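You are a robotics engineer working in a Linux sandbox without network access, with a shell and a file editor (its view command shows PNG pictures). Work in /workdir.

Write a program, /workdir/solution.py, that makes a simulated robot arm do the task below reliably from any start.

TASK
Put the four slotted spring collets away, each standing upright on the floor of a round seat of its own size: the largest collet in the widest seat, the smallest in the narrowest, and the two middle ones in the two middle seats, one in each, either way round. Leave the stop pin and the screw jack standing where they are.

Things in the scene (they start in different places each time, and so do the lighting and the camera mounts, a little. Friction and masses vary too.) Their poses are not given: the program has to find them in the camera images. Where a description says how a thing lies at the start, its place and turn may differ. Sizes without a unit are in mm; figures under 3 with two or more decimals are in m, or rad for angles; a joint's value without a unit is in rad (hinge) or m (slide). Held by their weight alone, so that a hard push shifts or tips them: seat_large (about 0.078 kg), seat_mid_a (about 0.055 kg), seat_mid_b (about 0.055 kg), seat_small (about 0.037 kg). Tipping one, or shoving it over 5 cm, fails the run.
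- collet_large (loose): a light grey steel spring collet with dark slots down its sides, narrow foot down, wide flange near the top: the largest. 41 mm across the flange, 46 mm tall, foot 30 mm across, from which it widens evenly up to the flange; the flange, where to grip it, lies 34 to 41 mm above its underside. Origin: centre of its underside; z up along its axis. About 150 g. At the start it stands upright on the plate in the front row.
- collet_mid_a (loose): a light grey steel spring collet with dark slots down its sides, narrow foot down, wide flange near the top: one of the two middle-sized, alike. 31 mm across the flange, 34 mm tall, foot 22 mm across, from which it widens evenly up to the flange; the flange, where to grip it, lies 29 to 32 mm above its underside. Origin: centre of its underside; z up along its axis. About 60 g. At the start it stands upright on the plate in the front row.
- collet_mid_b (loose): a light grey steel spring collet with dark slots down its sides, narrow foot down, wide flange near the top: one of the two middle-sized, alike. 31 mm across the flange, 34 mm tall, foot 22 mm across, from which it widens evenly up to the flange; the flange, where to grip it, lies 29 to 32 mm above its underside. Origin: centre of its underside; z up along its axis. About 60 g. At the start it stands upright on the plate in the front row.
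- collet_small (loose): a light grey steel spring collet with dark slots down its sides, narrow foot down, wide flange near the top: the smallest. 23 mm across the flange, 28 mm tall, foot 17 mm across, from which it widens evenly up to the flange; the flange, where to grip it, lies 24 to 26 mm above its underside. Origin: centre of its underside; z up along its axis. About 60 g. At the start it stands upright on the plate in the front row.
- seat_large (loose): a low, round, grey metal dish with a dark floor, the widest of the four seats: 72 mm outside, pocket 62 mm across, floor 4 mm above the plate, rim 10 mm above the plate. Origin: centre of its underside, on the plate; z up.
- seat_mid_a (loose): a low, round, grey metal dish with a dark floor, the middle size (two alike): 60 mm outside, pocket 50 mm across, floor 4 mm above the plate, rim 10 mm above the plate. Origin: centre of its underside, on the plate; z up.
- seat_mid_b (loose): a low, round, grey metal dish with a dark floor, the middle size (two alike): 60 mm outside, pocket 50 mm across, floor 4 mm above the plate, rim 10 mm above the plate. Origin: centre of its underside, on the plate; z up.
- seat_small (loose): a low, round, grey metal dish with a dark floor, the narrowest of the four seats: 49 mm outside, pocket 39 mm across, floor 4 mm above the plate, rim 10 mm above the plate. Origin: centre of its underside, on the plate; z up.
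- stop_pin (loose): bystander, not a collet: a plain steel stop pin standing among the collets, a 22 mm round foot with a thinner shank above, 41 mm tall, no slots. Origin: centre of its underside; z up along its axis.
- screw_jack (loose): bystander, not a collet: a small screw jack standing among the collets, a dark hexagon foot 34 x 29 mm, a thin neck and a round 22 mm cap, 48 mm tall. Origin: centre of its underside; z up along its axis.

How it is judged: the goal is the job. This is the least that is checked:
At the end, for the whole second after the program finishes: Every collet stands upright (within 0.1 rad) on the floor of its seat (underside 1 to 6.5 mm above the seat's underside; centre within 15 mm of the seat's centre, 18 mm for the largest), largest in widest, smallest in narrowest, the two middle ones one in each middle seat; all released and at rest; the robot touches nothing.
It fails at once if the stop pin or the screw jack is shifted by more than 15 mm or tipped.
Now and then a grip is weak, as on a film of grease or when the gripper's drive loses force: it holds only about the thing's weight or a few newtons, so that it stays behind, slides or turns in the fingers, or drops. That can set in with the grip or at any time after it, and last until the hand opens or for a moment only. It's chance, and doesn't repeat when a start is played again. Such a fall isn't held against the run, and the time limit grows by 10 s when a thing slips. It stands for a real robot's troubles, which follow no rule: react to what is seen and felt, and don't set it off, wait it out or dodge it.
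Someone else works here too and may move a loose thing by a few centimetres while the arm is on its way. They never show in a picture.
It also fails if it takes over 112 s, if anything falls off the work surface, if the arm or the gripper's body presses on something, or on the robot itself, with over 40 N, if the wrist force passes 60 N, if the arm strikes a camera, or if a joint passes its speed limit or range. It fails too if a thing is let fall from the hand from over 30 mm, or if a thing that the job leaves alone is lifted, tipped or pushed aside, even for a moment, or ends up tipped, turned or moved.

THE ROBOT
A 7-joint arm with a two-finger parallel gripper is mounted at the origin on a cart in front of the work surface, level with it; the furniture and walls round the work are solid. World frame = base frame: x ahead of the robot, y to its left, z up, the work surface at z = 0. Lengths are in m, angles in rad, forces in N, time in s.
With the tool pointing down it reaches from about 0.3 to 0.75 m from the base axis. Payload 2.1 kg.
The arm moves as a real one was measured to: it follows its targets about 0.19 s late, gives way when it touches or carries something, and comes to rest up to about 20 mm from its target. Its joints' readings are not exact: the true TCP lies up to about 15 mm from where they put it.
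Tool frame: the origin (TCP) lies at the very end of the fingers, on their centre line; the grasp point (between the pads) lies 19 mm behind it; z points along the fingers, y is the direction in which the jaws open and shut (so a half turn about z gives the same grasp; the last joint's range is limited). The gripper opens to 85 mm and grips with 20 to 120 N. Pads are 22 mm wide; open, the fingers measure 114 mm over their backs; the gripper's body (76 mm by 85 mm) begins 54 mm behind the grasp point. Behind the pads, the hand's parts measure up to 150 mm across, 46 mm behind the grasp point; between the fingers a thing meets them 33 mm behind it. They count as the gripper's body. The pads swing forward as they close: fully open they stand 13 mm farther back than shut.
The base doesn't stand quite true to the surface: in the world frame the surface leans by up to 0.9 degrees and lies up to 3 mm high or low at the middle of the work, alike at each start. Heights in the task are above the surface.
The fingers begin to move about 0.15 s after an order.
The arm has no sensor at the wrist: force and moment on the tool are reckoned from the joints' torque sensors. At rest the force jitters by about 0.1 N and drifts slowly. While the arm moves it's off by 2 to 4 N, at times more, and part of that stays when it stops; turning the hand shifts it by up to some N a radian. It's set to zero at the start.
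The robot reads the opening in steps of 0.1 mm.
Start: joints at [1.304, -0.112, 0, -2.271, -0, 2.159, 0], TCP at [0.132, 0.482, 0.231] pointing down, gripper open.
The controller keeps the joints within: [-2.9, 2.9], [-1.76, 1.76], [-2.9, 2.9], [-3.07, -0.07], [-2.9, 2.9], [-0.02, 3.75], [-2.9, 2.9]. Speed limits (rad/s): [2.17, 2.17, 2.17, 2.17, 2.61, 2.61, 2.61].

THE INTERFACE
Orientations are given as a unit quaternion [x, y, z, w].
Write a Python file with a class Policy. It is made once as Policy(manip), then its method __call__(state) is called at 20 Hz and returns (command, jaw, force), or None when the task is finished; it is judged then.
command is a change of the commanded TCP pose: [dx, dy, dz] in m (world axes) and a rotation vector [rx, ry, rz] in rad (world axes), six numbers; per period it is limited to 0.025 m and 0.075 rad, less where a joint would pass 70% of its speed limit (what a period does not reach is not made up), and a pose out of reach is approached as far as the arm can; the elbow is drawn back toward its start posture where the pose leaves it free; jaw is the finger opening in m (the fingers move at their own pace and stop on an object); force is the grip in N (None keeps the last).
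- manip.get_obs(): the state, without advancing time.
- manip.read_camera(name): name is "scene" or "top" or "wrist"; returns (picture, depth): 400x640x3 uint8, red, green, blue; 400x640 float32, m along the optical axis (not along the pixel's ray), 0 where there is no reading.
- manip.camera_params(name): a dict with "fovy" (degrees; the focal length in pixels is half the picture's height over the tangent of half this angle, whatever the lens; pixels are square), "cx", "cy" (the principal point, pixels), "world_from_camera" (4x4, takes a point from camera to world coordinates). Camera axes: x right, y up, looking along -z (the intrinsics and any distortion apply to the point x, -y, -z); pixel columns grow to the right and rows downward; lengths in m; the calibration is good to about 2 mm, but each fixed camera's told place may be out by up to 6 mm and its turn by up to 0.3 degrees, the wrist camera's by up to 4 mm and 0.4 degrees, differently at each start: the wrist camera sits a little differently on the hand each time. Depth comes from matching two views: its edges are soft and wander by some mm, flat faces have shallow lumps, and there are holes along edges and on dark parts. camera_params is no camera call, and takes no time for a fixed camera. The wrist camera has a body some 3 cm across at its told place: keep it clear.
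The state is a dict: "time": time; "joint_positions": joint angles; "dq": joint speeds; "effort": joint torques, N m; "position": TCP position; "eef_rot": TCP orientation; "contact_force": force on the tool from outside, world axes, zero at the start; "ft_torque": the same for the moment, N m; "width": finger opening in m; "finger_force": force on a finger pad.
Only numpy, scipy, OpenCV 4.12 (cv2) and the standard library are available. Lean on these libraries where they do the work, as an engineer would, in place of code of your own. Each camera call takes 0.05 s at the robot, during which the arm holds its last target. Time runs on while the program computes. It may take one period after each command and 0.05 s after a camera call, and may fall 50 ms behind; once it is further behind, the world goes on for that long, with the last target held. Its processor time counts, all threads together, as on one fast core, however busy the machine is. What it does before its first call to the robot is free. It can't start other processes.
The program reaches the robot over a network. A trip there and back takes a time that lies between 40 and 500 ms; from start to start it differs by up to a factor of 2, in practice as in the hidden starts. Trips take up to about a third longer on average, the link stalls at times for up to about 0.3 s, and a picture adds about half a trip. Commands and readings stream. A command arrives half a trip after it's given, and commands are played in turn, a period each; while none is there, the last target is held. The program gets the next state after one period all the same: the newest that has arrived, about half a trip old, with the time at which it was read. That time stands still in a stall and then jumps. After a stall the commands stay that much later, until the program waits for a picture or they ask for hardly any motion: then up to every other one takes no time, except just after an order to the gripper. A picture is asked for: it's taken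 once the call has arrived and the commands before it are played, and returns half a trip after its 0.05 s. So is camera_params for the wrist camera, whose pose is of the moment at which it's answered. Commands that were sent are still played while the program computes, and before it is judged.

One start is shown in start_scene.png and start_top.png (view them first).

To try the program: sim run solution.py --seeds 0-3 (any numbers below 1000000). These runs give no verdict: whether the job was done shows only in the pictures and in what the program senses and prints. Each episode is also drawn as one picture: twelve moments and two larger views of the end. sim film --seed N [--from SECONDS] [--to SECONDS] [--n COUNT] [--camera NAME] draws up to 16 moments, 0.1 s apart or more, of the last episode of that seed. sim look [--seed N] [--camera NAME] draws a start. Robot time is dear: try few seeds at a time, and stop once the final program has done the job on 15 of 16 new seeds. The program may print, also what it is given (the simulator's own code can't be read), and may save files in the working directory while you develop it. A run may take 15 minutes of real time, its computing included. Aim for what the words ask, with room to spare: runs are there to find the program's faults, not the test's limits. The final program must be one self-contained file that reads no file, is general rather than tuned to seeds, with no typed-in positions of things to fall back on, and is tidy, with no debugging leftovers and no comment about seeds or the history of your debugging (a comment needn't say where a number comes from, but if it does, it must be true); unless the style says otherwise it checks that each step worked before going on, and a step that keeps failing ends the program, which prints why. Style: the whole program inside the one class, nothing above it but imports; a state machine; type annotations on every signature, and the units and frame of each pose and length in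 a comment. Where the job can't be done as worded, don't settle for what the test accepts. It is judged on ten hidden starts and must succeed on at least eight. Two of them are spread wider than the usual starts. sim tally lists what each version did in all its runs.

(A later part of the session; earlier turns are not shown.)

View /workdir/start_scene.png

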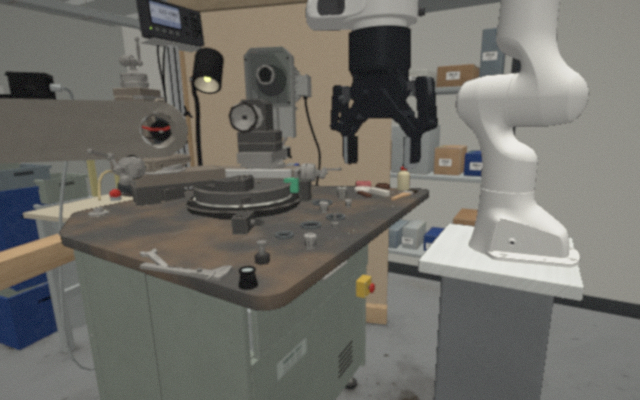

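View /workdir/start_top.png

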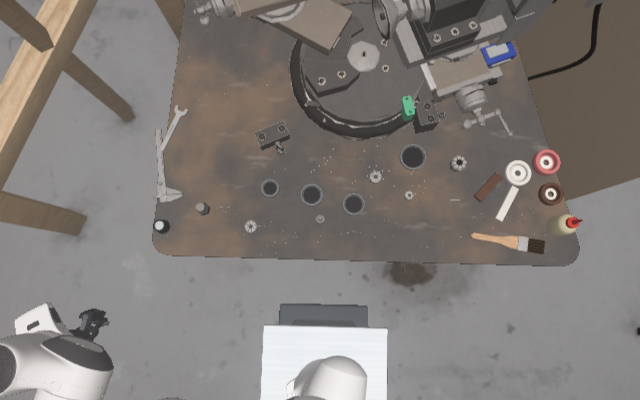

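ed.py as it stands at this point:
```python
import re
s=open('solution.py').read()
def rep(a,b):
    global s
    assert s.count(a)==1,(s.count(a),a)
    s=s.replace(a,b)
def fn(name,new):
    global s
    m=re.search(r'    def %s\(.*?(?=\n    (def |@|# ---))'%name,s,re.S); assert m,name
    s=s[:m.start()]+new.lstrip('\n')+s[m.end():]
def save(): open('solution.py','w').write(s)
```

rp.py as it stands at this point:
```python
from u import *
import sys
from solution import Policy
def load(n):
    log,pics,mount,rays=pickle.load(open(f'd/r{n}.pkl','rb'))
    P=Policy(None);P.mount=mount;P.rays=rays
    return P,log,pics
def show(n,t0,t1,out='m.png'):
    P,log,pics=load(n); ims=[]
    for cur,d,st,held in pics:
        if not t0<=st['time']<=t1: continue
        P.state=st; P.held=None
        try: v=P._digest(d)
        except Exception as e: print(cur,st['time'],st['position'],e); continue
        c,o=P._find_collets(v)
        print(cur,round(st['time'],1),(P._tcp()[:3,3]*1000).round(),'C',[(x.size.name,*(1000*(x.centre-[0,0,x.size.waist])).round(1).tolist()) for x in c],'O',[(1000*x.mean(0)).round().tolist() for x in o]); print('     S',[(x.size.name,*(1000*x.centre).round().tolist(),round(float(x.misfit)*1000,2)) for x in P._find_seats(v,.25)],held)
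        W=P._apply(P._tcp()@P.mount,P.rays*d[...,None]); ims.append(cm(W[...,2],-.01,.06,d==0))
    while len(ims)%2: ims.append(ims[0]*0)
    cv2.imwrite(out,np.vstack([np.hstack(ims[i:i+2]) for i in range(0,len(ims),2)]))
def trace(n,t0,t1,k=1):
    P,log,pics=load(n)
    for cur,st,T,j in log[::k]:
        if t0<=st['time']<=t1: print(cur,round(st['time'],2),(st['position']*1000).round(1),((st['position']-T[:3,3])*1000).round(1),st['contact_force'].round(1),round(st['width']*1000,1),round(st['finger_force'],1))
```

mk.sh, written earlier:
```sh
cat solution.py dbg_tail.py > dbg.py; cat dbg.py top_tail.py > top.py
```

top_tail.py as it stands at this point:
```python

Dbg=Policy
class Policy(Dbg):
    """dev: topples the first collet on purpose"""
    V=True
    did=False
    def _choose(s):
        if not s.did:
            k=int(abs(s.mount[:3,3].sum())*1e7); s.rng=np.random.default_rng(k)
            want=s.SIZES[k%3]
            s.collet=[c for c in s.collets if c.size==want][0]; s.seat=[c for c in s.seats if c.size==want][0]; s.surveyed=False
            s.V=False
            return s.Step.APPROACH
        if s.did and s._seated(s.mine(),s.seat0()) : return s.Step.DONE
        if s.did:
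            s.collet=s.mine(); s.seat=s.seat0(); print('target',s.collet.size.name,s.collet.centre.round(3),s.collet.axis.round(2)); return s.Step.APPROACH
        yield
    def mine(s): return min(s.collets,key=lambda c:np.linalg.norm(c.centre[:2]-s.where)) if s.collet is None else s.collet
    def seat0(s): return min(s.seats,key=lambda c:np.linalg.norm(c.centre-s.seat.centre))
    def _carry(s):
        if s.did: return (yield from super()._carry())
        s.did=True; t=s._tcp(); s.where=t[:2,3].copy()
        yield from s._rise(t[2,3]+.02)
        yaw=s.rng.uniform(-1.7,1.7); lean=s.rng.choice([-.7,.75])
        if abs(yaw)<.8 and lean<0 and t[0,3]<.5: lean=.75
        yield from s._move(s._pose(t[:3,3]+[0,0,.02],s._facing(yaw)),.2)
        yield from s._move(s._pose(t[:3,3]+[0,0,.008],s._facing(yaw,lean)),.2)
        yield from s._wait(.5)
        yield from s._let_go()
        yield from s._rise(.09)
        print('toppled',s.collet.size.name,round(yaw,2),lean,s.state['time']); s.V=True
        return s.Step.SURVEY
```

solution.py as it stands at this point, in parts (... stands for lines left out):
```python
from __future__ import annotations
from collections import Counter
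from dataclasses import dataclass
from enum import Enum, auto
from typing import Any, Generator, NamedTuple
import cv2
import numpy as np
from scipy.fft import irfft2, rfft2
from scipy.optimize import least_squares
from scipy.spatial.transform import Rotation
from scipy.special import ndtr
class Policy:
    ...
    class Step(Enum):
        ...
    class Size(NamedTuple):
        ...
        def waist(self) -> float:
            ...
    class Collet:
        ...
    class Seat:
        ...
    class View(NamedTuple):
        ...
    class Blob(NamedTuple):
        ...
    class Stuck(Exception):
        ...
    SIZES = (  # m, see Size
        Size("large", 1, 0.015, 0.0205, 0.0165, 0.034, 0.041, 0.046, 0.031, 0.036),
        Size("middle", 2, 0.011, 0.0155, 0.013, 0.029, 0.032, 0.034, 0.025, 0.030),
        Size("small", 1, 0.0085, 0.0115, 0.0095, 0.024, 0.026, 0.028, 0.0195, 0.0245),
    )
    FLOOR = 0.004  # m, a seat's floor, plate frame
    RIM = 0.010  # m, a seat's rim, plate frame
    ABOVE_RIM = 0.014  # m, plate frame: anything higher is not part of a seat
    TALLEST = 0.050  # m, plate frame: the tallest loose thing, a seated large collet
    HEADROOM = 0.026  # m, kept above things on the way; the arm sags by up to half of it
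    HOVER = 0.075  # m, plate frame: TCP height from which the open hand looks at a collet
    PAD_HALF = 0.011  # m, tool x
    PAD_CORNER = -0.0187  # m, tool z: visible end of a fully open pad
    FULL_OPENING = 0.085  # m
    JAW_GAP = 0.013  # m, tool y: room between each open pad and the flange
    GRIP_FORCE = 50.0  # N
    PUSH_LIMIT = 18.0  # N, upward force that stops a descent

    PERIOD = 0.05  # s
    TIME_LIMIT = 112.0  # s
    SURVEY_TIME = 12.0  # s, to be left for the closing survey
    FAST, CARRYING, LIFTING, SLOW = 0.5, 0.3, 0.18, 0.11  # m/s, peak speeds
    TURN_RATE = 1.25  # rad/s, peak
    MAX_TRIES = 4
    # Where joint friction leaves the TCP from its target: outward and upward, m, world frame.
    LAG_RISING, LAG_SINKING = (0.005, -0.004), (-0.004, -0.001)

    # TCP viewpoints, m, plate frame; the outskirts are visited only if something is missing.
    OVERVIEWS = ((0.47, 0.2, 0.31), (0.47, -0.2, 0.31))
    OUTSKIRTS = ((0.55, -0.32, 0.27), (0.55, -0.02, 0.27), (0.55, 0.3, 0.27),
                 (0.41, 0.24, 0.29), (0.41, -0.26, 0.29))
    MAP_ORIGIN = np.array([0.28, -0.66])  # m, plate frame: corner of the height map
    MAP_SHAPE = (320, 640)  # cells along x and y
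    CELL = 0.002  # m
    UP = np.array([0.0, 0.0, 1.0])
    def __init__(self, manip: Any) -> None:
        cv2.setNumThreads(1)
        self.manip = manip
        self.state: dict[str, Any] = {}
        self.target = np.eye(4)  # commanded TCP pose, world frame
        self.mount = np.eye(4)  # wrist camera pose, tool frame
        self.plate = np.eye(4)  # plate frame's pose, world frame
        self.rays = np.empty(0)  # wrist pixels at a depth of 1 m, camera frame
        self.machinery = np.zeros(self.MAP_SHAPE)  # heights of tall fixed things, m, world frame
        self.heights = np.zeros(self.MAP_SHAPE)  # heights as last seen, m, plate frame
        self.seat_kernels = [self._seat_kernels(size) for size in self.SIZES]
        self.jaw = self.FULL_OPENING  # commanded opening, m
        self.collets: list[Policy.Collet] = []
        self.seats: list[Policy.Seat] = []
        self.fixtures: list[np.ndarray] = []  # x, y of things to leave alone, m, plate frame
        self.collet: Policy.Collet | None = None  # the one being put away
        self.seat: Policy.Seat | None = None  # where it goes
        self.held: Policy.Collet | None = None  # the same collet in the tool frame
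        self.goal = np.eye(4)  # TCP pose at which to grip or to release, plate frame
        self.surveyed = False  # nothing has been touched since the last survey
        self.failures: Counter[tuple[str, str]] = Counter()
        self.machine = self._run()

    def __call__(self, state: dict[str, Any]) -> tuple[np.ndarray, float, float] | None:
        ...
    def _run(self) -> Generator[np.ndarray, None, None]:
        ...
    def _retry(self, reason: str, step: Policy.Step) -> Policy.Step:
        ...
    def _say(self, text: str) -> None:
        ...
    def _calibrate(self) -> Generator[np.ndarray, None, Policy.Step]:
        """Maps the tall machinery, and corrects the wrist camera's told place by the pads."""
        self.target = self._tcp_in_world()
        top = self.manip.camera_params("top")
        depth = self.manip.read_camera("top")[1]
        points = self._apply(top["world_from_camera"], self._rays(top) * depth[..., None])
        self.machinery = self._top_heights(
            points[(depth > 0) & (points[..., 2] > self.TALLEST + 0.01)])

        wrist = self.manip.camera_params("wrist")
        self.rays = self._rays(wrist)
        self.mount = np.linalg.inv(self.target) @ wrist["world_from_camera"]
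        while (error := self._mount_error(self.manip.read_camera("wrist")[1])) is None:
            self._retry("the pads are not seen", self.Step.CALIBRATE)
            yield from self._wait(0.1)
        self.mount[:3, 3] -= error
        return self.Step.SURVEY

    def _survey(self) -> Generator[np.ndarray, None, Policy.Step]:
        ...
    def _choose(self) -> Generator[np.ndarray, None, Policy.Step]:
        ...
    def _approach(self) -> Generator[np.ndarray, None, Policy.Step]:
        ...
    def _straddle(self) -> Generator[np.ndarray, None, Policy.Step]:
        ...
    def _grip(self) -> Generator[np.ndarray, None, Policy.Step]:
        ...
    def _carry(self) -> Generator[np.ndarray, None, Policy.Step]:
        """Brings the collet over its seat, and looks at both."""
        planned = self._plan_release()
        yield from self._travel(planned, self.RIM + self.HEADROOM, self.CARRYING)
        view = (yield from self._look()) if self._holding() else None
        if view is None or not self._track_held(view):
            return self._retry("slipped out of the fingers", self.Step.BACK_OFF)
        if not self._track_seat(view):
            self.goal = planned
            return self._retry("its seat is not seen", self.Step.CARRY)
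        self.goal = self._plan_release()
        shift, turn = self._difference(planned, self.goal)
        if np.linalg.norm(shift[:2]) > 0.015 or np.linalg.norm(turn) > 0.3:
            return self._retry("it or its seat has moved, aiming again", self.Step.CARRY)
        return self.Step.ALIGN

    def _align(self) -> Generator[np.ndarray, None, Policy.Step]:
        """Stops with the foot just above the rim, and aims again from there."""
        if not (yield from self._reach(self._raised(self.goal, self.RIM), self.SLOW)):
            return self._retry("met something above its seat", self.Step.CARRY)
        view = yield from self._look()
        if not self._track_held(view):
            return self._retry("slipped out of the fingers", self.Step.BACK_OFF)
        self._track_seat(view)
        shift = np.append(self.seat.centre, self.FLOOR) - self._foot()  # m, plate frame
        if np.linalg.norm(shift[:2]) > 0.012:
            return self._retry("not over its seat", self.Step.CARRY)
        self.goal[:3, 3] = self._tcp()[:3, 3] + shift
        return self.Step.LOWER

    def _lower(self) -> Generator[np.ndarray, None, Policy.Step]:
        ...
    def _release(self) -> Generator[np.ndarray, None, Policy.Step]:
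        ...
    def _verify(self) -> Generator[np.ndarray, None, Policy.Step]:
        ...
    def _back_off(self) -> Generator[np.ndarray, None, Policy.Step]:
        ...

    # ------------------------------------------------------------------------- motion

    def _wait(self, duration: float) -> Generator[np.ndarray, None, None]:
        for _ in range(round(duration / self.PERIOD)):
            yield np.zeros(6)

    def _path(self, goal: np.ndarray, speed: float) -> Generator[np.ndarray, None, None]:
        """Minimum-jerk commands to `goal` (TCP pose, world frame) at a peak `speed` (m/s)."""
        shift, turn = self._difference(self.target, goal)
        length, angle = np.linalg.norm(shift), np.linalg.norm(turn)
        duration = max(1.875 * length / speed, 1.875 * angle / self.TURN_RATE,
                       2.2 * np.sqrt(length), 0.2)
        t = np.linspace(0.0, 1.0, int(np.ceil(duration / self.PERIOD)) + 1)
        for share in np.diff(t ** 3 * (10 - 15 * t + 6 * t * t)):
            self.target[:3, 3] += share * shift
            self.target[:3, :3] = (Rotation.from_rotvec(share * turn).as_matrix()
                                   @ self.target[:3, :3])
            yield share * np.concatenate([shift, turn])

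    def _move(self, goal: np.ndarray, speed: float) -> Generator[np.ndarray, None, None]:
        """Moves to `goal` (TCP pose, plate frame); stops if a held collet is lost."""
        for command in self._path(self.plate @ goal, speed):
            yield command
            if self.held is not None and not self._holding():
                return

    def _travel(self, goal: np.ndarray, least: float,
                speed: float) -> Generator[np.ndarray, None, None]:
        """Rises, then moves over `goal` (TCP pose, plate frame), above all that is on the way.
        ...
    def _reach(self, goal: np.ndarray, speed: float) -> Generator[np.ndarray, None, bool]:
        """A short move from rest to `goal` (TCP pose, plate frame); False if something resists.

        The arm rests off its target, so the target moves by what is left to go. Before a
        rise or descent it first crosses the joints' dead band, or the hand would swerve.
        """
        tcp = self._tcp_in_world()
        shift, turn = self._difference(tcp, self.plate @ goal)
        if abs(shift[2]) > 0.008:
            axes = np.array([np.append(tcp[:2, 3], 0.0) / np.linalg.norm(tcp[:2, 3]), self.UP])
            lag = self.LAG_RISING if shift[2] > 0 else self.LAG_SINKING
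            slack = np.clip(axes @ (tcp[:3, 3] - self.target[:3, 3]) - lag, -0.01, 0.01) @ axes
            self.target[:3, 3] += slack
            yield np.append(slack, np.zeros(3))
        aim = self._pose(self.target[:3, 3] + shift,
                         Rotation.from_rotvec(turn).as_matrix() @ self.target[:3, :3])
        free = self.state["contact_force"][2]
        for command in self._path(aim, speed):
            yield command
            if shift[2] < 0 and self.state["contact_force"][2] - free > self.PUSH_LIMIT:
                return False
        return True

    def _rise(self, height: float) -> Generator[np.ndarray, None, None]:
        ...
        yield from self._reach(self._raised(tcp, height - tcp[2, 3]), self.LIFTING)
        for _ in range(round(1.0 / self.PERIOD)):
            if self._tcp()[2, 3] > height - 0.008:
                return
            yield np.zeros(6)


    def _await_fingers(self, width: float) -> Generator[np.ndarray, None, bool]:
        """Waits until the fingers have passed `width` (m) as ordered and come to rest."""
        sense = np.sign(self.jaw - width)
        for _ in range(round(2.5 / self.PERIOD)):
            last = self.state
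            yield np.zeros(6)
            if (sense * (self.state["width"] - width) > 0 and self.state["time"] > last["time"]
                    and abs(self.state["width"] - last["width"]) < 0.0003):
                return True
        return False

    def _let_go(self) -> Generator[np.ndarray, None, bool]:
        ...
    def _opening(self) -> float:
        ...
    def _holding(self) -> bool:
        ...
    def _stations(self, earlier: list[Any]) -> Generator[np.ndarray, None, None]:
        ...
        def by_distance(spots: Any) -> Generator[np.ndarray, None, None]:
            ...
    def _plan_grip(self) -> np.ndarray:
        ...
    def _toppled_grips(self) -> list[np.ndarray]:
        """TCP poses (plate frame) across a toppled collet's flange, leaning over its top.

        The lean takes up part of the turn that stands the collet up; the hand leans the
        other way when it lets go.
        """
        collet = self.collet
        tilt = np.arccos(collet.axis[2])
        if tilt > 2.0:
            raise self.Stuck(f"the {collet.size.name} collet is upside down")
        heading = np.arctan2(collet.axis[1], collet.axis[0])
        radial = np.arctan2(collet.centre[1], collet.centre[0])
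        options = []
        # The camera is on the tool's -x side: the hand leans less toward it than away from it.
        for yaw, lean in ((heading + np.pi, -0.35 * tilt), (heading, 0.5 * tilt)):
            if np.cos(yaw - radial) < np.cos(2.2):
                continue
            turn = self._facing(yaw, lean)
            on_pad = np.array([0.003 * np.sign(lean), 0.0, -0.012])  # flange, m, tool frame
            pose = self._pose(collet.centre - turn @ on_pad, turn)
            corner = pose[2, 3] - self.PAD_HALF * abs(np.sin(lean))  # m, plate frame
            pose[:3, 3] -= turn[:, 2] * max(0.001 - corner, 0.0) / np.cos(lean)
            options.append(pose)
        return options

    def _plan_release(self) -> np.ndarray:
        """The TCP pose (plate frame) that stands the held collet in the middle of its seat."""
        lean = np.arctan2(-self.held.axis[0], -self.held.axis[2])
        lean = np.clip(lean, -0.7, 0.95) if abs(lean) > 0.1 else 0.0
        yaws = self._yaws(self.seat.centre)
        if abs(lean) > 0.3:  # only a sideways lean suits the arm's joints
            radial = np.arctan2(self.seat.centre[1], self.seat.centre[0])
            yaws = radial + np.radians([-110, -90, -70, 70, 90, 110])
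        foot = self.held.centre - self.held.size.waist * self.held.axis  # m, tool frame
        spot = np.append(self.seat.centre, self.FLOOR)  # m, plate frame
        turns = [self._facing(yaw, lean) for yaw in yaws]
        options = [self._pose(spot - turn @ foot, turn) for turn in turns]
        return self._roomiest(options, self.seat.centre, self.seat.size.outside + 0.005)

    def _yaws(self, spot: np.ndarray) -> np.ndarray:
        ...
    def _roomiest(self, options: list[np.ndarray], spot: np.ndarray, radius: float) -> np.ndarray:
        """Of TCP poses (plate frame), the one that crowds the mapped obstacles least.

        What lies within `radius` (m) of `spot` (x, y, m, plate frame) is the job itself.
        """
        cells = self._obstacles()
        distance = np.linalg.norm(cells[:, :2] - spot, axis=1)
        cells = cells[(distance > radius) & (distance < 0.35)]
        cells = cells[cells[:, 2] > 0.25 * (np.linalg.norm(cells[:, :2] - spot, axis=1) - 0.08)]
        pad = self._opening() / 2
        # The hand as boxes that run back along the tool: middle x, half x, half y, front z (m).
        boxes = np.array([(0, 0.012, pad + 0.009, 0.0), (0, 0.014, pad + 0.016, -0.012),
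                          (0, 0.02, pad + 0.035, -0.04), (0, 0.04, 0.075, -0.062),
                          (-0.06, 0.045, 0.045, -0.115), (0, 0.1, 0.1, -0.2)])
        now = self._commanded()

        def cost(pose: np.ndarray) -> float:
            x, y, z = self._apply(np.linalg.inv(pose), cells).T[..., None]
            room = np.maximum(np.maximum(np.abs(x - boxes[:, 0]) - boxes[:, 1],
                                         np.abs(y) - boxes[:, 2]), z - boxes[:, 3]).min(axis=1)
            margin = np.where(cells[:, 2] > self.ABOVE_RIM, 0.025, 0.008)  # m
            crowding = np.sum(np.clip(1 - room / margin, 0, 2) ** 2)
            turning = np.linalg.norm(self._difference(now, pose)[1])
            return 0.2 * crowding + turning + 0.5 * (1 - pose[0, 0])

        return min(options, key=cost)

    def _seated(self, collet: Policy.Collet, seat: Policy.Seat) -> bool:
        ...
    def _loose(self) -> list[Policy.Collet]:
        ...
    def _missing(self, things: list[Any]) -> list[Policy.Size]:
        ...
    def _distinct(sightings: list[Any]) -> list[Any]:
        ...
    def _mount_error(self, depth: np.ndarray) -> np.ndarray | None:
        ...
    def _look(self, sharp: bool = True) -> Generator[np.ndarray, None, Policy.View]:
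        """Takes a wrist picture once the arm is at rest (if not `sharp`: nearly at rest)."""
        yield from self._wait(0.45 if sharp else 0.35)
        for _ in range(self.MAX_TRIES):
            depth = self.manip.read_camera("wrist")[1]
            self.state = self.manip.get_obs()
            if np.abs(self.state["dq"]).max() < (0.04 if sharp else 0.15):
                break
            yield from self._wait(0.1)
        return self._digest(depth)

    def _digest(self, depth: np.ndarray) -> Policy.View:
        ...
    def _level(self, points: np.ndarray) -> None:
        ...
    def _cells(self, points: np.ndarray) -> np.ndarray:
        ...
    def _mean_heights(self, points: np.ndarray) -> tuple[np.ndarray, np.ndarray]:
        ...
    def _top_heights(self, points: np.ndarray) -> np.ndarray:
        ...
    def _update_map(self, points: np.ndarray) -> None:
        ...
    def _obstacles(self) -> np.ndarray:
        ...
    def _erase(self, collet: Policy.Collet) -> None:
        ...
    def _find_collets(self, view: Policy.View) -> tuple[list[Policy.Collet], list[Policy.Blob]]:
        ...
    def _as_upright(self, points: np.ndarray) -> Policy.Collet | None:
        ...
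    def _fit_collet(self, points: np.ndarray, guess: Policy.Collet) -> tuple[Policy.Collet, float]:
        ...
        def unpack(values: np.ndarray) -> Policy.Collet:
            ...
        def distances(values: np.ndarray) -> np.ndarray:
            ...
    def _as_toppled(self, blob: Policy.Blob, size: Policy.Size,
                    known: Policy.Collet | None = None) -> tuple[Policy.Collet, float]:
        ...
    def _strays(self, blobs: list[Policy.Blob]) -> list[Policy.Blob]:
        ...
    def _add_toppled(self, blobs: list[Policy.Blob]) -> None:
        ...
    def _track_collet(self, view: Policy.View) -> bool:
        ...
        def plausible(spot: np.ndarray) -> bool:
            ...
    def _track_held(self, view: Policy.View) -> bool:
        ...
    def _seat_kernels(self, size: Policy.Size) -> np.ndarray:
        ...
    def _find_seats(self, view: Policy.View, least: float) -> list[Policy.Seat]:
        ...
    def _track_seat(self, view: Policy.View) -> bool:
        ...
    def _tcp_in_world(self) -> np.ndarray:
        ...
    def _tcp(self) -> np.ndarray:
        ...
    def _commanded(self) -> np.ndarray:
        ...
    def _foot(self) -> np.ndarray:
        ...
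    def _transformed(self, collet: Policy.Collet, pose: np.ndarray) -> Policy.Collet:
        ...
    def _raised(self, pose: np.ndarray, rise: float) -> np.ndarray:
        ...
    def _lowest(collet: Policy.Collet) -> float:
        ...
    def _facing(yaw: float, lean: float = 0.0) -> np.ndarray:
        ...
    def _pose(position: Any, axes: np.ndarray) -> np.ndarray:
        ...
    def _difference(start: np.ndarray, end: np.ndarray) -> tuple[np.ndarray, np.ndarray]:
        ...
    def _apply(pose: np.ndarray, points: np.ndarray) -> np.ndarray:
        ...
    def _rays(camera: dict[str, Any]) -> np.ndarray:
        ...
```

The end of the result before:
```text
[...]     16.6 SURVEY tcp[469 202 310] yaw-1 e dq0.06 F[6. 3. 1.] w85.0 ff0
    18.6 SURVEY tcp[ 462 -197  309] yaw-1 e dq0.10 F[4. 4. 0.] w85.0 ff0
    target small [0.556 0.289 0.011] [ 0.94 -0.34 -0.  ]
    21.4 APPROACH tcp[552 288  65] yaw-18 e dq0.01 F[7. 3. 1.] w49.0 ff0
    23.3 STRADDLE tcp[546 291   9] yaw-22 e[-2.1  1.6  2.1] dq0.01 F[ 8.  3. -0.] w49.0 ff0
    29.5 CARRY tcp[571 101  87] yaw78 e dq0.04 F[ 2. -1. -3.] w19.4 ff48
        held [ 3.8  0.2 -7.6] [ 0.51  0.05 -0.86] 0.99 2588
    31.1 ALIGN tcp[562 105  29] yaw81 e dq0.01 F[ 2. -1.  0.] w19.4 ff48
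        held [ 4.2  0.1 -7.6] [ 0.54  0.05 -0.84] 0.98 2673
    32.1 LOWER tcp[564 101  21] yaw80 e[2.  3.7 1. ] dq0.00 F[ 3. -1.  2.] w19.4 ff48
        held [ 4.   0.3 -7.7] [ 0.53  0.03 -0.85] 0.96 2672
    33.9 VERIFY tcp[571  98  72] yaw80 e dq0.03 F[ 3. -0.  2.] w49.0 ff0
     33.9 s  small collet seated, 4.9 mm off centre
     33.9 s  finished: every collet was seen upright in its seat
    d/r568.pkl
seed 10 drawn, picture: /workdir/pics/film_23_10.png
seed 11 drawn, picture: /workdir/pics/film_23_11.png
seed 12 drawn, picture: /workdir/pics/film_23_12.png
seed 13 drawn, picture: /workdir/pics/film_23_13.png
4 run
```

```bash
cd /workdir; python3 - <<'E'
from ed import *
rep('''        length, angle = np.linalg.norm(shift), np.linalg.norm(turn)
        duration = max(1.875 * length / speed, 1.875 * angle / self.TURN_RATE,
                       2.2 * np.sqrt(length), 0.2)
''','''        length = np.linalg.norm(shift)
        at_peak = (length / speed, turn[2] / self.TURN_RATE, *(turn[:2] / self.TILT_RATE))  # s
        duration = max(1.875 * np.linalg.norm(at_peak), 2.2 * np.sqrt(length), 0.2)
''')
rep("    TURN_RATE = 1.25  # rad/s, peak","    TURN_RATE, TILT_RATE = 1.15, 0.55  # rad/s, peak, about upright and about level axes")
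rep("= 0.5, 0.3, 0.18, 0.11","= 0.43, 0.3, 0.18, 0.11")
rep('''        if abs(shift[2]) > 0.008:
''','''        if abs(shift[2]) > 0.005 and np.sign(shift[2]) != self.sense:
            self.sense = np.sign(shift[2])
''')
rep('''        for command in self._path(self.plate @ goal, speed):
''','''        self.sense = 0.0
        for command in self._path(self.plate @ goal, speed):
''')
rep("        self.mount = np.eye(4)","        self.sense = 0.0  # +1 after a straight rise, -1 after a straight descent\n        self.mount = np.eye(4)")
rep('''            yield from self._wait(0.1)
        return self._digest(depth)
''','''            yield from self._wait(0.1)
        if self.sense == 0.0:
            self._resync()
        return self._digest(depth)
''')
rep('''    def _await_fingers(''','''    def _resync(self) -> None:
        """Resets the record of the target if the free, resting arm is too far off it.

        The controller drops whatever part of a command the joints cannot follow.
        """
        shift, turn = self._difference(self.target, self._tcp_in_world())
        if np.linalg.norm(shift) > 0.021 or np.linalg.norm(turn) > 0.07:
            self.target = self._tcp_in_world()

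    def _await_fingers(''')
rep("max(0.001 - corner, 0.0)","max(-corner, 0.0)")
save()
E
sh mk.sh; rm d/r*.pkl; sim run top.py --seeds 10,11,14,15
```

```text
seed 10: ran (50.17 s, 0.82 s of it while the program computed)
  peaks (forces smoothed over 0.04 s; joint_speed as a share of its limit): {'wrist_N': 3.9, 'joint_speed': 0.64}
  printed:
    3.7 SURVEY tcp[475 195 299] yaw1 e dq0.08 F[1. 2. 1.] w85.0 ff0
    6.5 SURVEY tcp[ 464 -201  311] yaw0 e dq0.10 F[ 0.  3. -0.] w85.0 ff0
    toppled middle 1.34 -0.7 18.1917
    22.3 SURVEY tcp[470 201 301] yaw0 e dq0.15 F[ 0. -1. -0.] w85.0 ff0
    24.5 SURVEY tcp[ 467 -197  311] yaw-1 e dq0.05 F[1. 1. 0.] w85.0 ff0
    target middle [ 0.544 -0.032  0.015] [-0.29 -0.95  0.07]
    28.6 APPROACH tcp[539 -21  75] yaw72 e dq0.03 F[0. 1. 1.] w57.0 ff0
    30.7 STRADDLE tcp[543 -17   8] yaw74 e[ 0.4 -3.  -1.5] dq0.03 F[-1.  1.  1.] w57.0 ff0
    31.5 STRADDLE tcp[546 -17   7] yaw74 e[ 0.9 -0.3 -0.1] dq0.03 F[-1.  1.  0.] w57.0 ff0
    41.7 CARRY tcp[568  91  87] yaw-98 e dq0.02 F[ 1. -1.  0.] w27.6 ff49
        held [ -4.1   0.  -11.4] [-0.79  0.   -0.61] 0.99 3983
     41.7 s  middle collet: its seat is not seen
    42.6 CARRY tcp[568  92  88] yaw-99 e dq0.01 F[ 3. -1. -0.] w27.6 ff49
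        held [ -4.2  -0.2 -11.3] [-0.8  -0.02 -0.6 ] 0.99 4008
     42.6 s  middle collet: its seat is not seen
    43.5 CARRY tcp[569  90  89] yaw-99 e dq0.01 F[ 3. -1. -0.] w27.6 ff49
        held [ -4.1  -0.5 -11.4] [-0.79 -0.01 -0.62] 0.99 3994
     43.5 s  middle collet: its seat is not seen
    44.3 CARRY tcp[569  92  89] yaw-99 e dq0.00 F[ 3. -2.  0.] w27.6 ff49
        held [ -4.3  -0.1 -11.2] [-0.8  0.  -0.6] 0.99 3954
    45.9 ALIGN tcp[556  98  32] yaw-103 e dq0.02 F[ 3. -1. -1.] w27.6 ff49
        held [ -4.2   0.1 -11.2] [-0.8  0.  -0.6] 1.0 3978
    46.7 LOWER tcp[554  97  25] yaw-100 e[ 0.3  2.6 -1.3] dq0.02 F[ 4.  0. -1.] w27.6 ff49
        held [ -4.1  -0.2 -11.4] [-0.79 -0.01 -0.61] 0.99 4014
    48.6 VERIFY tcp[557  95  69] yaw-97 e dq0.00 F[2. 1. 1.] w57.0 ff0
     48.6 s  middle collet seated, 5.0 mm off centre
     48.6 s  finished: every collet was seen upright in its seat
    d/r9611.pkl
seed 11: ran (59.68 s, 0.46 s of it while the program computed)
  peaks (forces smoothed over 0.04 s; joint_speed as a share of its limit): {'wrist_N': 3.85, 'joint_speed': 0.69}
  printed:
    3.6 SURVEY tcp[475 197 301] yaw1 e dq0.08 F[-2.  0. -0.] w85.0 ff0
    6.4 SURVEY tcp[ 464 -201  308] yaw0 e dq0.10 F[-2.  0.  2.] w85.0 ff0
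    toppled middle 1.26 0.75 17.7417
    21.9 SURVEY tcp[ 476 -207  306] yaw1 e dq0.09 F[-2.  1.  0.] w85.0 ff0
    24.3 SURVEY tcp[471 201 301] yaw1 e dq0.08 F[-2.  1.  1.] w85.0 ff0
    target middle [ 0.528 -0.033  0.015] [0.15 0.99 0.08]
    29.0 APPROACH tcp[525 -42  78] yaw79 e dq0.03 F[-1.  3.  3.] w57.0 ff0
    30.8 STRADDLE tcp[526 -45  11] yaw81 e[-4.6 -0.1  0.7] dq0.04 F[2. 3. 2.] w57.0 ff0
    31.6 STRADDLE tcp[525 -39   9] yaw79 e[-0.1 -0.4 -0.2] dq0.03 F[0. 2. 1.] w57.0 ff0
    41.0 CARRY tcp[ 442 -136   82] yaw-152 e dq0.00 F[ 4.  4. -2.] w27.6 ff49
        held [  3.4  -0.1 -11.3] [ 0.67 -0.01 -0.74] 0.97 4938
    43.6 ALIGN tcp[ 408 -108   44] yaw-144 e dq0.00 F[ 3.  2. -2.] w27.6 ff49
        held [  3.3  -0.2 -11.2] [ 0.67 -0.02 -0.74] 0.97 4904
     43.6 s  middle collet: not over its seat
    45.0 CARRY tcp[ 408 -102   96] yaw-143 e dq0.00 F[ 4.  3. -4.] w27.6 ff49
        held [  3.4  -0.2 -11.2] [ 0.67 -0.02 -0.74] 0.97 4921
    48.3 ALIGN tcp[ 403 -106   56] yaw-143 e dq0.00 F[ 3.  5. -2.] w27.6 ff49
        held [  3.4  -0.4 -11.2] [ 0.67 -0.04 -0.74] 0.98 4951
     48.3 s  middle collet: not over its seat
    49.8 CARRY tcp[ 407 -108  108] yaw-143 e dq0.00 F[ 2.  5. -2.] w27.6 ff49
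        held [  3.4  -0.3 -11.2] [ 0.67 -0.03 -0.74] 0.98 4898
    53.2 ALIGN tcp[ 402 -105   60] yaw-142 e dq0.00 F[ 5.  4. -3.] w27.6 ff49
        held [  3.4  -0.2 -11.1] [ 0.68 -0.02 -0.74] 0.97 4910
     53.2 s  middle collet: not over its seat
    54.8 CARRY tcp[ 405 -108  113] yaw-142 e dq0.00 F[ 3.  3. -1.] w27.6 ff49
        held [  3.4  -0.2 -11.2] [ 0.67 -0.02 -0.74] 0.96 4864
    58.1 ALIGN tcp[ 403 -106   60] yaw-143 e dq0.00 F[ 2.  6. -2.] w27.6 ff49
        held [  3.4  -0.1 -11.3] [ 0.67 -0.02 -0.74] 0.97 4931
     58.1 s  giving up in ALIGN: middle collet: not over its seat, 4 times
    d/r530.pkl
seed 14: ran (43.49 s, 0.46 s of it while the program computed)
  peaks (forces smoothed over 0.04 s; joint_speed as a share of its limit): {'wrist_N': 4.12, 'joint_speed': 0.41}
  printed:
    3.7 SURVEY tcp[474 195 301] yaw1 e dq0.08 F[-1.  2. -1.] w85.0 ff0
    6.1 SURVEY tcp[ 464 -201  311] yaw0 e dq0.10 F[ 0. -0. -1.] w85.0 ff0
    toppled middle -0.56 0.75 16.95
    20.6 SURVEY tcp[ 474 -198  307] yaw-1 e dq0.00 F[-2.  1. -2.] w85.0 ff0
    22.8 SURVEY tcp[468 202 298] yaw0 e dq0.12 F[0. 2. 0.] w85.0 ff0
    target middle [ 0.502 -0.097  0.014] [ 0.94 -0.32  0.08]
    26.8 APPROACH tcp[491 -93  78] yaw-19 e dq0.03 F[ 1.  1. -0.] w57.0 ff0
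    28.7 STRADDLE tcp[495 -87  10] yaw-18 e[-1.5 -2.4 -0.6] dq0.01 F[-1.  3.  0.] w57.0 ff0
    37.7 CARRY tcp[485  62  89] yaw115 e dq0.02 F[ 1.  0. -2.] w27.2 ff49
        held [ 4.5  0.2 -7. ] [ 0.64  0.11 -0.76] 0.97 4456
    39.3 ALIGN tcp[482  70  36] yaw117 e dq0.00 F[ 0.  0. -0.] w27.2 ff49
        held [ 4.7  0.3 -6.8] [ 0.65  0.11 -0.75] 0.97 4649
    40.2 LOWER tcp[486  68  27] yaw117 e[ 0.5  0.4 -0.9] dq0.00 F[-0.  2. -2.] w27.2 ff49
        held [ 4.5  0.1 -6.9] [ 0.65  0.11 -0.76] 0.98 4664
    41.9 VERIFY tcp[488  65  71] yaw119 e dq0.00 F[ 0.  1. -0.] w57.0 ff0
     41.9 s  middle collet seated, 4.0 mm off centre
     41.9 s  finished: every collet was seen upright in its seat
    d/r9298.pkl
seed 15: ran (49.83 s, 0.3 s of it while the program computed)
  peaks (forces smoothed over 0.04 s; joint_speed as a share of its limit): {'wrist_N': 4.12, 'joint_speed': 0.69}
  printed:
    3.6 SURVEY tcp[476 195 302] yaw1 e dq0.08 F[-1. -1.  0.] w85.0 ff0
    6.1 SURVEY tcp[ 463 -200  311] yaw0 e dq0.10 F[-2. -1.  2.] w85.0 ff0
    toppled small -1.36 -0.7 17.2083
    21.2 SURVEY tcp[472 201 305] yaw0 e dq0.07 F[-1. -5.  1.] w85.0 ff0
    23.6 SURVEY tcp[ 463 -201  311] yaw0 e dq0.10 F[-1. -2.  1.] w85.0 ff0
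    target small [0.453 0.14  0.011] [-0.24  0.97 -0.06]
    28.7 APPROACH tcp[453 132  68] yaw-74 e dq0.05 F[-3. -2.  4.] w49.0 ff0
    31.2 STRADDLE tcp[453 139   9] yaw-76 e[ 2.4 -0.5 -2.1] dq0.03 F[-3. -2.  4.] w49.0 ff0
    32.1 STRADDLE tcp[455 142   7] yaw-76 e[ 0.4 -3.5 -0.7] dq0.04 F[-3. -3.  5.] w49.0 ff0
    33.2 STRADDLE tcp[453 143   5] yaw-77 e[-1.  -2.1  0. ] dq0.03 F[-1. -1.  4.] w49.0 ff0
    43.9 CARRY tcp[ 559 -160   97] yaw92 e dq0.00 F[-2.  1.  0.] w19.4 ff48
        held [-1.8 -0.9 -9.1] [-0.79 -0.05 -0.61] 0.98 1883
    45.7 ALIGN tcp[ 558 -153   32] yaw99 e dq0.01 F[-2.  0. -0.] w19.4 ff48
        held [-1.7 -0.9 -9.1] [-0.79 -0.05 -0.61] 0.95 1919
    46.5 LOWER tcp[ 564 -153   22] yaw95 e[-1.3  0.1  0.8] dq0.02 F[-2.  2. -2.] w19.4 ff48
        held [-1.6 -0.  -9.1] [-0.79 -0.04 -0.62] 0.95 1978
    48.3 VERIFY tcp[ 569 -150   70] yaw92 e dq0.00 F[-0.  1.  2.] w49.0 ff0
     48.3 s  small collet seated, 4.6 mm off centre
     48.3 s  finished: every collet was seen upright in its seat
    d/r111.pkl
seed 10 drawn, picture: /workdir/pics/film_27_10.png
seed 11 drawn, picture: /workdir/pics/film_27_11.png
seed 14 drawn, picture: /workdir/pics/film_27_14.png
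seed 15 drawn, picture: /workdir/pics/film_27_15.png
4 run
```

```bash
cd /workdir; cat > k.py <<'E'
from rp import *
A=[0,0,0,.0825,-.0825,0,.088];D=[.333,0,.316,0,.384,0,0];AL=np.array([0,-1,1,1,-1,1,1])*np.pi/2
def fk(q,tool=np.eye(4)):
    T=np.eye(4);F=[]
    for a,d,al,t in zip(A,D,AL,q):
        c,s,ca,sa=np.cos(t),np.sin(t),np.cos(al),np.sin(al)
        T=T@np.array([[c,-s,0,a],[s*ca,c*ca,-sa,-d*sa],[s*sa,c*sa,ca,d*ca],[0,0,0,1]]);F.append(T)
    T=T@tool
    return T,np.array([np.r_[np.cross(f[:3,2],T[:3,3]-f[:3,3]),f[:3,2]] for f in F]).T,F
P,log,pics=load(530)
for cur,d,st,h in pics:
    P.state=st; tool=np.linalg.inv(fk(st['joint_positions'])[0])@P._tcp_in_world()
    print(cur,st['joint_positions'].round(2),tool[:3,3])
print(tool)
lo=np.array([-2.9,-1.76,-2.9,-3.07,-2.9,-.02,-2.9]);hi=np.array([2.9,1.76,2.9,-.07,2.9,3.75,2.9])
q0=np.array([0,-.112,0,-2.271,0,2.159,0])
def go(q,G):
    for i in range(120):
        T,J,F=fk(q,tool); e=np.r_[P._difference(T,G)]; e*=min(1,.06/(np.linalg.norm(e)+1e-9))
        Ji=np.linalg.pinv(J); q=q+Ji@e+(np.eye(7)-Ji@J)@(q0-q)*.05
    return q
for lean in (.95,-.7,-.5,.72):
  for r in (.38,.45,.55,.68):
    qs=go(q0,P._pose([r,0,.05],P._facing(0)))
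    print(lean,r,[ (y,round(float(np.minimum(q-lo,hi-q).min()),2),int(np.minimum(q-lo,hi-q).argmin())+1) for y in (0,30,60,80,100,120,140) for q in [go(qs,P._pose([r,0,.02],P._facing(np.radians(y),lean)))]])
E
python3 k.py
```

```text
SURVEY [ 0.66 -0.16 -0.25 -2.13 -0.05  1.99  0.42] [-0.     -0.      0.2804]
SURVEY [ 0.06 -0.21 -0.42 -2.14 -0.1   1.97 -0.31] [ 0.     -0.      0.2804]
APPROACH [ 0.03  0.23 -0.16 -2.3   0.02  2.52 -0.16] [ 0.     -0.      0.2804]
STRADDLE [-0.04  0.36 -0.09 -2.3   0.04  2.66 -0.16] [ 0.     -0.      0.2804]
SURVEY [-0.14 -0.15 -0.25 -2.1  -0.05  1.97 -0.38] [ 0.     -0.      0.2804]
SURVEY [ 0.17 -0.16  0.24 -2.12  0.02  1.97  0.37] [-0.     -0.      0.2804]
APPROACH [ 0.33  0.42 -0.12 -2.07 -0.73  2.04 -0.68] [ 0.     -0.      0.2804]
STRADDLE [ 0.39  0.58 -0.2  -2.03 -0.72  2.14 -0.66] [ 0.     -0.      0.2804]
STRADDLE [ 0.42  0.59 -0.22 -2.02 -0.69  2.14 -0.64] [ 0.     -0.      0.2804]
CARRY [-1.21  1.53  1.59 -2.01 -1.55  0.87 -2.88] [-0.      0.      0.2804]
ALIGN [-1.2   1.57  1.52 -2.09 -1.55  0.87 -2.88] [-0.      0.      0.2804]
CARRY [-1.2   1.56  1.63 -2.12 -1.48  0.8  -2.88] [-0.      0.      0.2804]
ALIGN [-1.2   1.66  1.58 -2.08 -1.56  0.77 -2.88] [-0.      0.      0.2804]
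CARRY [-1.2   1.61  1.68 -2.09 -1.49  0.72 -2.88] [-0.      0.      0.2804]
ALIGN [-1.19  1.68  1.6  -2.07 -1.57  0.73 -2.88] [-0.      0.      0.2804]
CARRY [-1.19  1.63  1.7  -2.09 -1.48  0.7  -2.88] [-0.      0.      0.2804]
ALIGN [-1.19  1.68  1.6  -2.07 -1.57  0.73 -2.88] [-0.      0.      0.2804]
[[ 1.     -0.     -0.     -0.    ]
 [ 0.      1.      0.      0.    ]
 [ 0.     -0.      1.      0.2804]
 [ 0.      0.      0.      1.    ]]
0.95 0.38 [(0, 1.06, 2), (30, 1.1, 2), (60, 0.93, 4), (80, 0.74, 4), (100, 0.55, 4), (120, 0.37, 4), (140, 0.21, 4)]
0.95 0.45 [(0, 0.87, 2), (30, 0.93, 2), (60, 1.08, 2), (80, 0.95, 4), (100, 0.73, 4), (120, 0.54, 4), (140, 0.39, 4)]
0.95 0.55 [(0, -42.7, 4), (30, 0.54, 2), (60, 0.84, 2), (80, 1.0, 2), (100, 1.03, 4), (120, 0.81, 4), (140, 0.66, 4)]
0.95 0.68 [(0, -12.32, 6), (30, -74.03, 3), (60, -10.84, 1), (80, 0.62, 2), (100, 0.87, 2), (120, 1.02, 2), (140, 1.07, 5)]
-0.7 0.38 [(0, -0.58, 6), (30, 0.05, 7), (60, 0.17, 7), (80, 0.2, 7), (100, 0.21, 7), (120, 0.21, 7), (140, 0.16, 7)]
-0.7 0.45 [(0, -0.36, 6), (30, 0.19, 7), (60, 0.29, 7), (80, 0.33, 7), (100, 0.37, 7), (120, 0.36, 7), (140, 0.27, 7)]
-0.7 0.55 [(0, -0.12, 6), (30, 0.09, 6), (60, 0.68, 4), (80, 0.88, 4), (100, 0.65, 7), (120, 0.52, 7), (140, 0.36, 7)]
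-0.7 0.68 [(0, 0.15, 6), (30, 0.43, 6), (60, 0.76, 2), (80, 0.84, 2), (100, 0.73, 2), (120, 0.5, 2), (140, -5.34, 4)]
-0.5 0.38 [(0, -0.09, 6), (30, 0.29, 4), (60, 0.31, 4), (80, 0.38, 7), (100, 0.32, 7), (120, 0.24, 7), (140, 0.15, 7)]
-0.5 0.45 [(0, 0.07, 6), (30, 0.47, 4), (60, 0.49, 4), (80, 0.53, 7), (100, 0.49, 7), (120, 0.41, 7), (140, 0.28, 7)]
-0.5 0.55 [(0, 0.26, 6), (30, 0.44, 6), (60, 0.69, 4), (80, 0.84, 4), (100, 0.78, 7), (120, 0.59, 7), (140, 0.39, 7)]
-0.5 0.68 [(0, 0.5, 6), (30, 0.66, 6), (60, 0.97, 2), (80, 0.94, 2), (100, 0.85, 2), (120, 0.67, 7), (140, 0.4, 7)]
0.72 0.38 [(0, 0.99, 4), (30, 0.93, 4), (60, 0.75, 4), (80, 0.6, 4), (100, 0.45, 4), (120, 0.32, 4), (140, 0.24, 4)]
0.72 0.45 [(0, 1.1, 2), (30, 1.14, 2), (60, 0.99, 4), (80, 0.82, 4), (100, 0.65, 4), (120, 0.51, 4), (140, 0.42, 4)]
0.72 0.55 [(0, 0.79, 2), (30, 0.86, 2), (60, 1.03, 2), (80, 1.14, 2), (100, 0.95, 4), (120, 0.79, 4), (140, 0.71, 4)]
0.72 0.68 [(0, -125.22, 4), (30, -8.09, 4), (60, 0.49, 2), (80, 0.8, 2), (100, 0.97, 2), (120, 1.09, 2), (140, 1.03, 6)]
```

```bash
cd /workdir; python3 - <<'E'
from ed import *
import ed
fn('_path','''
    def _path(self, goal: np.ndarray, speed: float) -> Generator[np.ndarray, None, None]:
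        """Minimum-jerk commands to `goal` (TCP pose, world frame) at a peak `speed` (m/s).

        Yaw runs through zero, never round the back, where the last joint's range ends.
        """
        start, first, last = self.target[:3, 3], self._angles(self.target), self._angles(goal)
        shift, turn = goal[:3, 3] - start, last - first
        length = np.linalg.norm(shift)
        turn_rate = self.TURN_RATE / (1 + max(abs(first[1]), abs(last[1])))
        at_peak = (length / speed, turn[0] / turn_rate, *(turn[1:] / self.TILT_RATE))  # s
        duration = max(1.875 * np.linalg.norm(at_peak), 2.2 * np.sqrt(length), 0.2)
        t = np.linspace(0.0, 1.0, int(np.ceil(duration / self.PERIOD)) + 1)[1:]
        for share in t ** 3 * (10 - 15 * t + 6 * t * t):
            before = self.target
            self.target = self._pose(start + share * shift, self._facing(*(first + share * turn)))
            yield np.concatenate(self._difference(before, self.target))
''')
fn('_facing','''
    def _facing(yaw: float, lean: float = 0.0, roll: float = 0.0) -> np.ndarray:
        """Tool axes (plate or world frame): down, x toward `yaw`, the hand leaning that way."""
        return Rotation.from_euler("ZYX", (yaw, lean, np.pi + roll)).as_matrix()

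    @staticmethod
    def _angles(pose: np.ndarray) -> np.ndarray:
        """Yaw, lean and roll (rad) of a TCP pose in its frame: the inverse of `_facing`."""
        return Rotation.from_matrix(pose[:3, :3] * (1, -1, -1)).as_euler("ZYX")
''')
rep('''        now = self._commanded()

        def cost''','''        now = self._angles(self._commanded())

        def cost''')
rep("np.linalg.norm(self._difference(now, pose)[1])","np.linalg.norm(self._angles(pose) - now)")
rep("-0.35 * tilt), (heading, 0.5 * tilt))","-0.31 * tilt), (heading, 0.53 * tilt))")
rep("np.clip(lean, -0.7, 0.95)","np.clip(lean, -0.6, 0.95)")
rep("[-110, -90, -70, 70, 90, 110]","[-100, -85, -70, 70, 85, 100]")
rep('''        if not self._track_seat(view):
            self.goal = planned
            return self._retry("its seat is not seen", self.Step.CARRY)
''','''        self._track_seat(view)
''')
rep('''        self._track_seat(view)
        shift = np.append''','''        if not self._track_seat(view):
            return self._retry("its seat is not seen", self.Step.CARRY)
        shift = np.append''')
save()
E
sed -i 's/k=int(abs(s.mount\[:3,3\].sum())\*1e7)/k=int(abs(s.mount[:3,3].sum())*1e7)/; s/want=s.SIZES\[k%3\]/want=s.SIZES[0 if k%2 else k%3]/' top_tail.py
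sh mk.sh; rm d/r*.pkl; sim run top.py --seeds 11,16,17,18
```

```text
seed 11: ran (39.58 s, 2.62 s of it while the program computed)
  peaks (forces smoothed over 0.04 s; joint_speed as a share of its limit): {'wrist_N': 3.84, 'joint_speed': 0.45}
  printed:
    3.6 SURVEY tcp[475 197 301] yaw1 e dq0.08 F[-2.  0. -0.] w85.0 ff0
    6.4 SURVEY tcp[ 463 -200  308] yaw0 e dq0.10 F[-2.  0.  2.] w85.0 ff0
    toppled middle 1.26 0.75 17.725
    22.9 SURVEY tcp[ 471 -206  307] yaw1 e dq0.06 F[1. 1. 1.] w85.0 ff0
    25.2 SURVEY tcp[468 201 302] yaw1 e dq0.09 F[-0. -2. -2.] w85.0 ff0
    27.1 SURVEY tcp[517 -70 199] yaw-1 e dq0.00 F[-1.  1.  1.] w85.0 ff0
    28.6 SURVEY tcp[552 -18 266] yaw1 e dq0.00 F[-4.  3.  2.] w85.0 ff0
    30.6 SURVEY tcp[ 417 -261  288] yaw-1 e dq0.08 F[-1.  1.  2.] w85.0 ff0
    32.3 SURVEY tcp[ 551 -321  262] yaw-1 e dq0.05 F[-1.  1.  1.] w85.0 ff0
    35.7 SURVEY tcp[408 241 281] yaw0 e dq0.12 F[-1.  2.  0.] w85.0 ff0
    37.5 SURVEY tcp[551 302 264] yaw0 e dq0.08 F[-2.  1.  0.] w85.0 ff0
     37.5 s  giving up in SURVEY: cannot find collets ['middle'] and seats []
    d/r530.pkl
seed 16: ran (49.57 s, 0.51 s of it while the program computed)
  peaks (forces smoothed over 0.04 s; joint_speed as a share of its limit): {'wrist_N': 3.76, 'joint_speed': 0.39}; upsets: ['collet_large was moved 20 mm at 7.9 s']
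  printed:
    3.7 SURVEY tcp[475 196 301] yaw1 e dq0.08 F[-4.  2. -0.] w85.0 ff0
    6.3 SURVEY tcp[ 464 -200  309] yaw0 e dq0.10 F[-4.  2. -0.] w85.0 ff0
    toppled middle -1.67 0.75 19.5667
    25.6 SURVEY tcp[472 204 306] yaw-1 e dq0.04 F[-4.  1.  0.] w85.0 ff0
    27.8 SURVEY tcp[ 461 -198  310] yaw-1 e dq0.11 F[-3.  2. -0.] w85.0 ff0
    target middle [0.535 0.232 0.015] [-0.03 -0.99  0.12]
    34.3 APPROACH tcp[535 240  73] yaw-91 e dq0.00 F[-3.  4.  2.] w57.0 ff0
    36.2 STRADDLE tcp[529 247   7] yaw-99 e[-1.4  1.   3.4] dq0.00 F[-2.  5.  3.] w57.0 ff0
    43.4 CARRY tcp[544 -44  86] yaw-102 e dq0.00 F[-2.  3. -3.] w27.7 ff49
        held [  3.2   0.  -13.5] [ 0.66 -0.   -0.76] 0.98 5365
    45.4 ALIGN tcp[550 -48  31] yaw-89 e dq0.01 F[-2.  4. -3.] w27.7 ff49
        held [  3.2   0.1 -13.6] [ 0.65 -0.   -0.76] 0.97 5460
    46.3 LOWER tcp[548 -41  22] yaw-88 e[ 0.6 -0.1 -0.3] dq0.01 F[-4.  2. -2.] w27.7 ff49
        held [  3.3  -0.1 -13.7] [ 0.65  0.01 -0.76] 0.96 5422
    48.0 VERIFY tcp[549 -41  72] yaw-90 e dq0.00 F[-2.  3. -0.] w57.0 ff0
     48.0 s  middle collet seated, 2.9 mm off centre
     48.0 s  finished: every collet was seen upright in its seat
    d/r4374.pkl
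seed 17: ran (46.6 s, 0.44 s of it while the program computed)
  peaks (forces smoothed over 0.04 s; joint_speed as a share of its limit): {'wrist_N': 4.43, 'joint_speed': 0.36}
  printed:
    3.8 SURVEY tcp[474 196 302] yaw1 e dq0.08 F[ 4. -2.  3.] w85.0 ff0
    6.3 SURVEY tcp[ 464 -200  309] yaw0 e dq0.10 F[2. 2. 3.] w85.0 ff0
    toppled middle 1.14 0.75 17.1083
    21.9 SURVEY tcp[475 203 307] yaw1 e dq0.01 F[ 4. -2.  0.] w85.0 ff0
    24.2 SURVEY tcp[ 461 -200  309] yaw0 e dq0.12 F[ 1. -0.  3.] w85.0 ff0
    target middle [0.462 0.103 0.015] [0.41 0.91 0.08]
    30.1 APPROACH tcp[458  93  69] yaw66 e dq0.04 F[ 1. -1.  1.] w57.0 ff0
    31.8 STRADDLE tcp[460  95  11] yaw67 e[-2.8  1.4 -0.7] dq0.04 F[-1. -1.  1.] w57.0 ff0
    32.5 STRADDLE tcp[464 101   9] yaw66 e[ 2.4  3.9 -3.6] dq0.03 F[ 1. -2.  1.] w57.0 ff0
    33.3 STRADDLE tcp[460  98   6] yaw66 e[2.2 1.  1.4] dq0.02 F[ 1. -1.  2.] w57.0 ff0
    40.8 CARRY tcp[501 257  91] yaw95 e dq0.01 F[0. 1. 2.] w27.7 ff49
        held [  0.5   0.1 -12.6] [ 0.65  0.04 -0.76] 0.98 5384
    42.4 ALIGN tcp[496 264  33] yaw96 e dq0.02 F[-1.  2.  3.] w27.7 ff49
        held [  0.4   0.1 -12.5] [ 0.64  0.05 -0.76] 0.98 5526
    43.2 LOWER tcp[501 262  24] yaw96 e[ 0.1 -0.5 -0.2] dq0.02 F[1. 1. 2.] w27.7 ff49
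        held [  0.5  -0.1 -12.5] [ 0.64  0.04 -0.76] 0.99 5559
    45.0 VERIFY tcp[507 264  72] yaw98 e dq0.00 F[1. 1. 2.] w57.0 ff0
     45.0 s  middle collet seated, 2.2 mm off centre
     45.0 s  finished: every collet was seen upright in its seat
    d/r940.pkl
seed 18: ran (42.57 s, 0.55 s of it while the program computed)
  peaks (forces smoothed over 0.04 s; joint_speed as a share of its limit): {'wrist_N': 3.62, 'joint_speed': 0.38}; upsets: ['collet_large was moved 35 mm at 7.6 s']
  printed:
    4.0 SURVEY tcp[475 196 301] yaw1 e dq0.08 F[ 1. -0.  2.] w85.0 ff0
    6.4 SURVEY tcp[ 464 -201  310] yaw0 e dq0.10 F[ 1. -0. -0.] w85.0 ff0
    toppled small 0.5 0.75 16.85
    20.6 SURVEY tcp[ 471 -205  309] yaw0 e dq0.07 F[5. 0. 1.] w85.0 ff0
    22.9 SURVEY tcp[468 201 299] yaw0 e dq0.09 F[ 2. -1. -1.] w85.0 ff0
    target small [0.471 0.005 0.011] [ 0.88  0.48 -0.  ]
    27.1 APPROACH tcp[462   4  73] yaw27 e dq0.03 F[-2.  0.  1.] w49.0 ff0
    28.9 STRADDLE tcp[463   2   8] yaw29 e[-0.9 -0.1  0.9] dq0.02 F[-1. -1. -1.] w49.0 ff0
    36.6 CARRY tcp[580  15  88] yaw70 e dq0.01 F[ 1. -0.  2.] w19.6 ff48
        held [ 3.8 -0.1 -8.7] [ 0.65  0.05 -0.76] 0.99 2575
    38.4 ALIGN tcp[578  22  29] yaw71 e dq0.02 F[-0.  1.  0.] w19.6 ff48
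        held [ 3.8 -0.  -8.7] [ 0.66  0.06 -0.75] 0.96 2651
    39.2 LOWER tcp[582  19  19] yaw71 e[ 0.  -0.4  0.1] dq0.02 F[ 1. -1.  0.] w19.6 ff48
        held [ 3.7  0.  -8.6] [ 0.66  0.06 -0.75] 0.97 2643
    41.0 VERIFY tcp[588  19  73] yaw73 e dq0.00 F[ 1. -1. -1.] w49.0 ff0
     41.0 s  small collet seated, 0.5 mm off centre
     41.0 s  finished: every collet was seen upright in its seat
    d/r508.pkl
seed 11 drawn, picture: /workdir/pics/film_31_11.png
seed 16 drawn, picture: /workdir/pics/film_31_16.png
seed 17 drawn, picture: /workdir/pics/film_31_17.png
seed 18 drawn, picture: /workdir/pics/film_31_18.png
4 run
```

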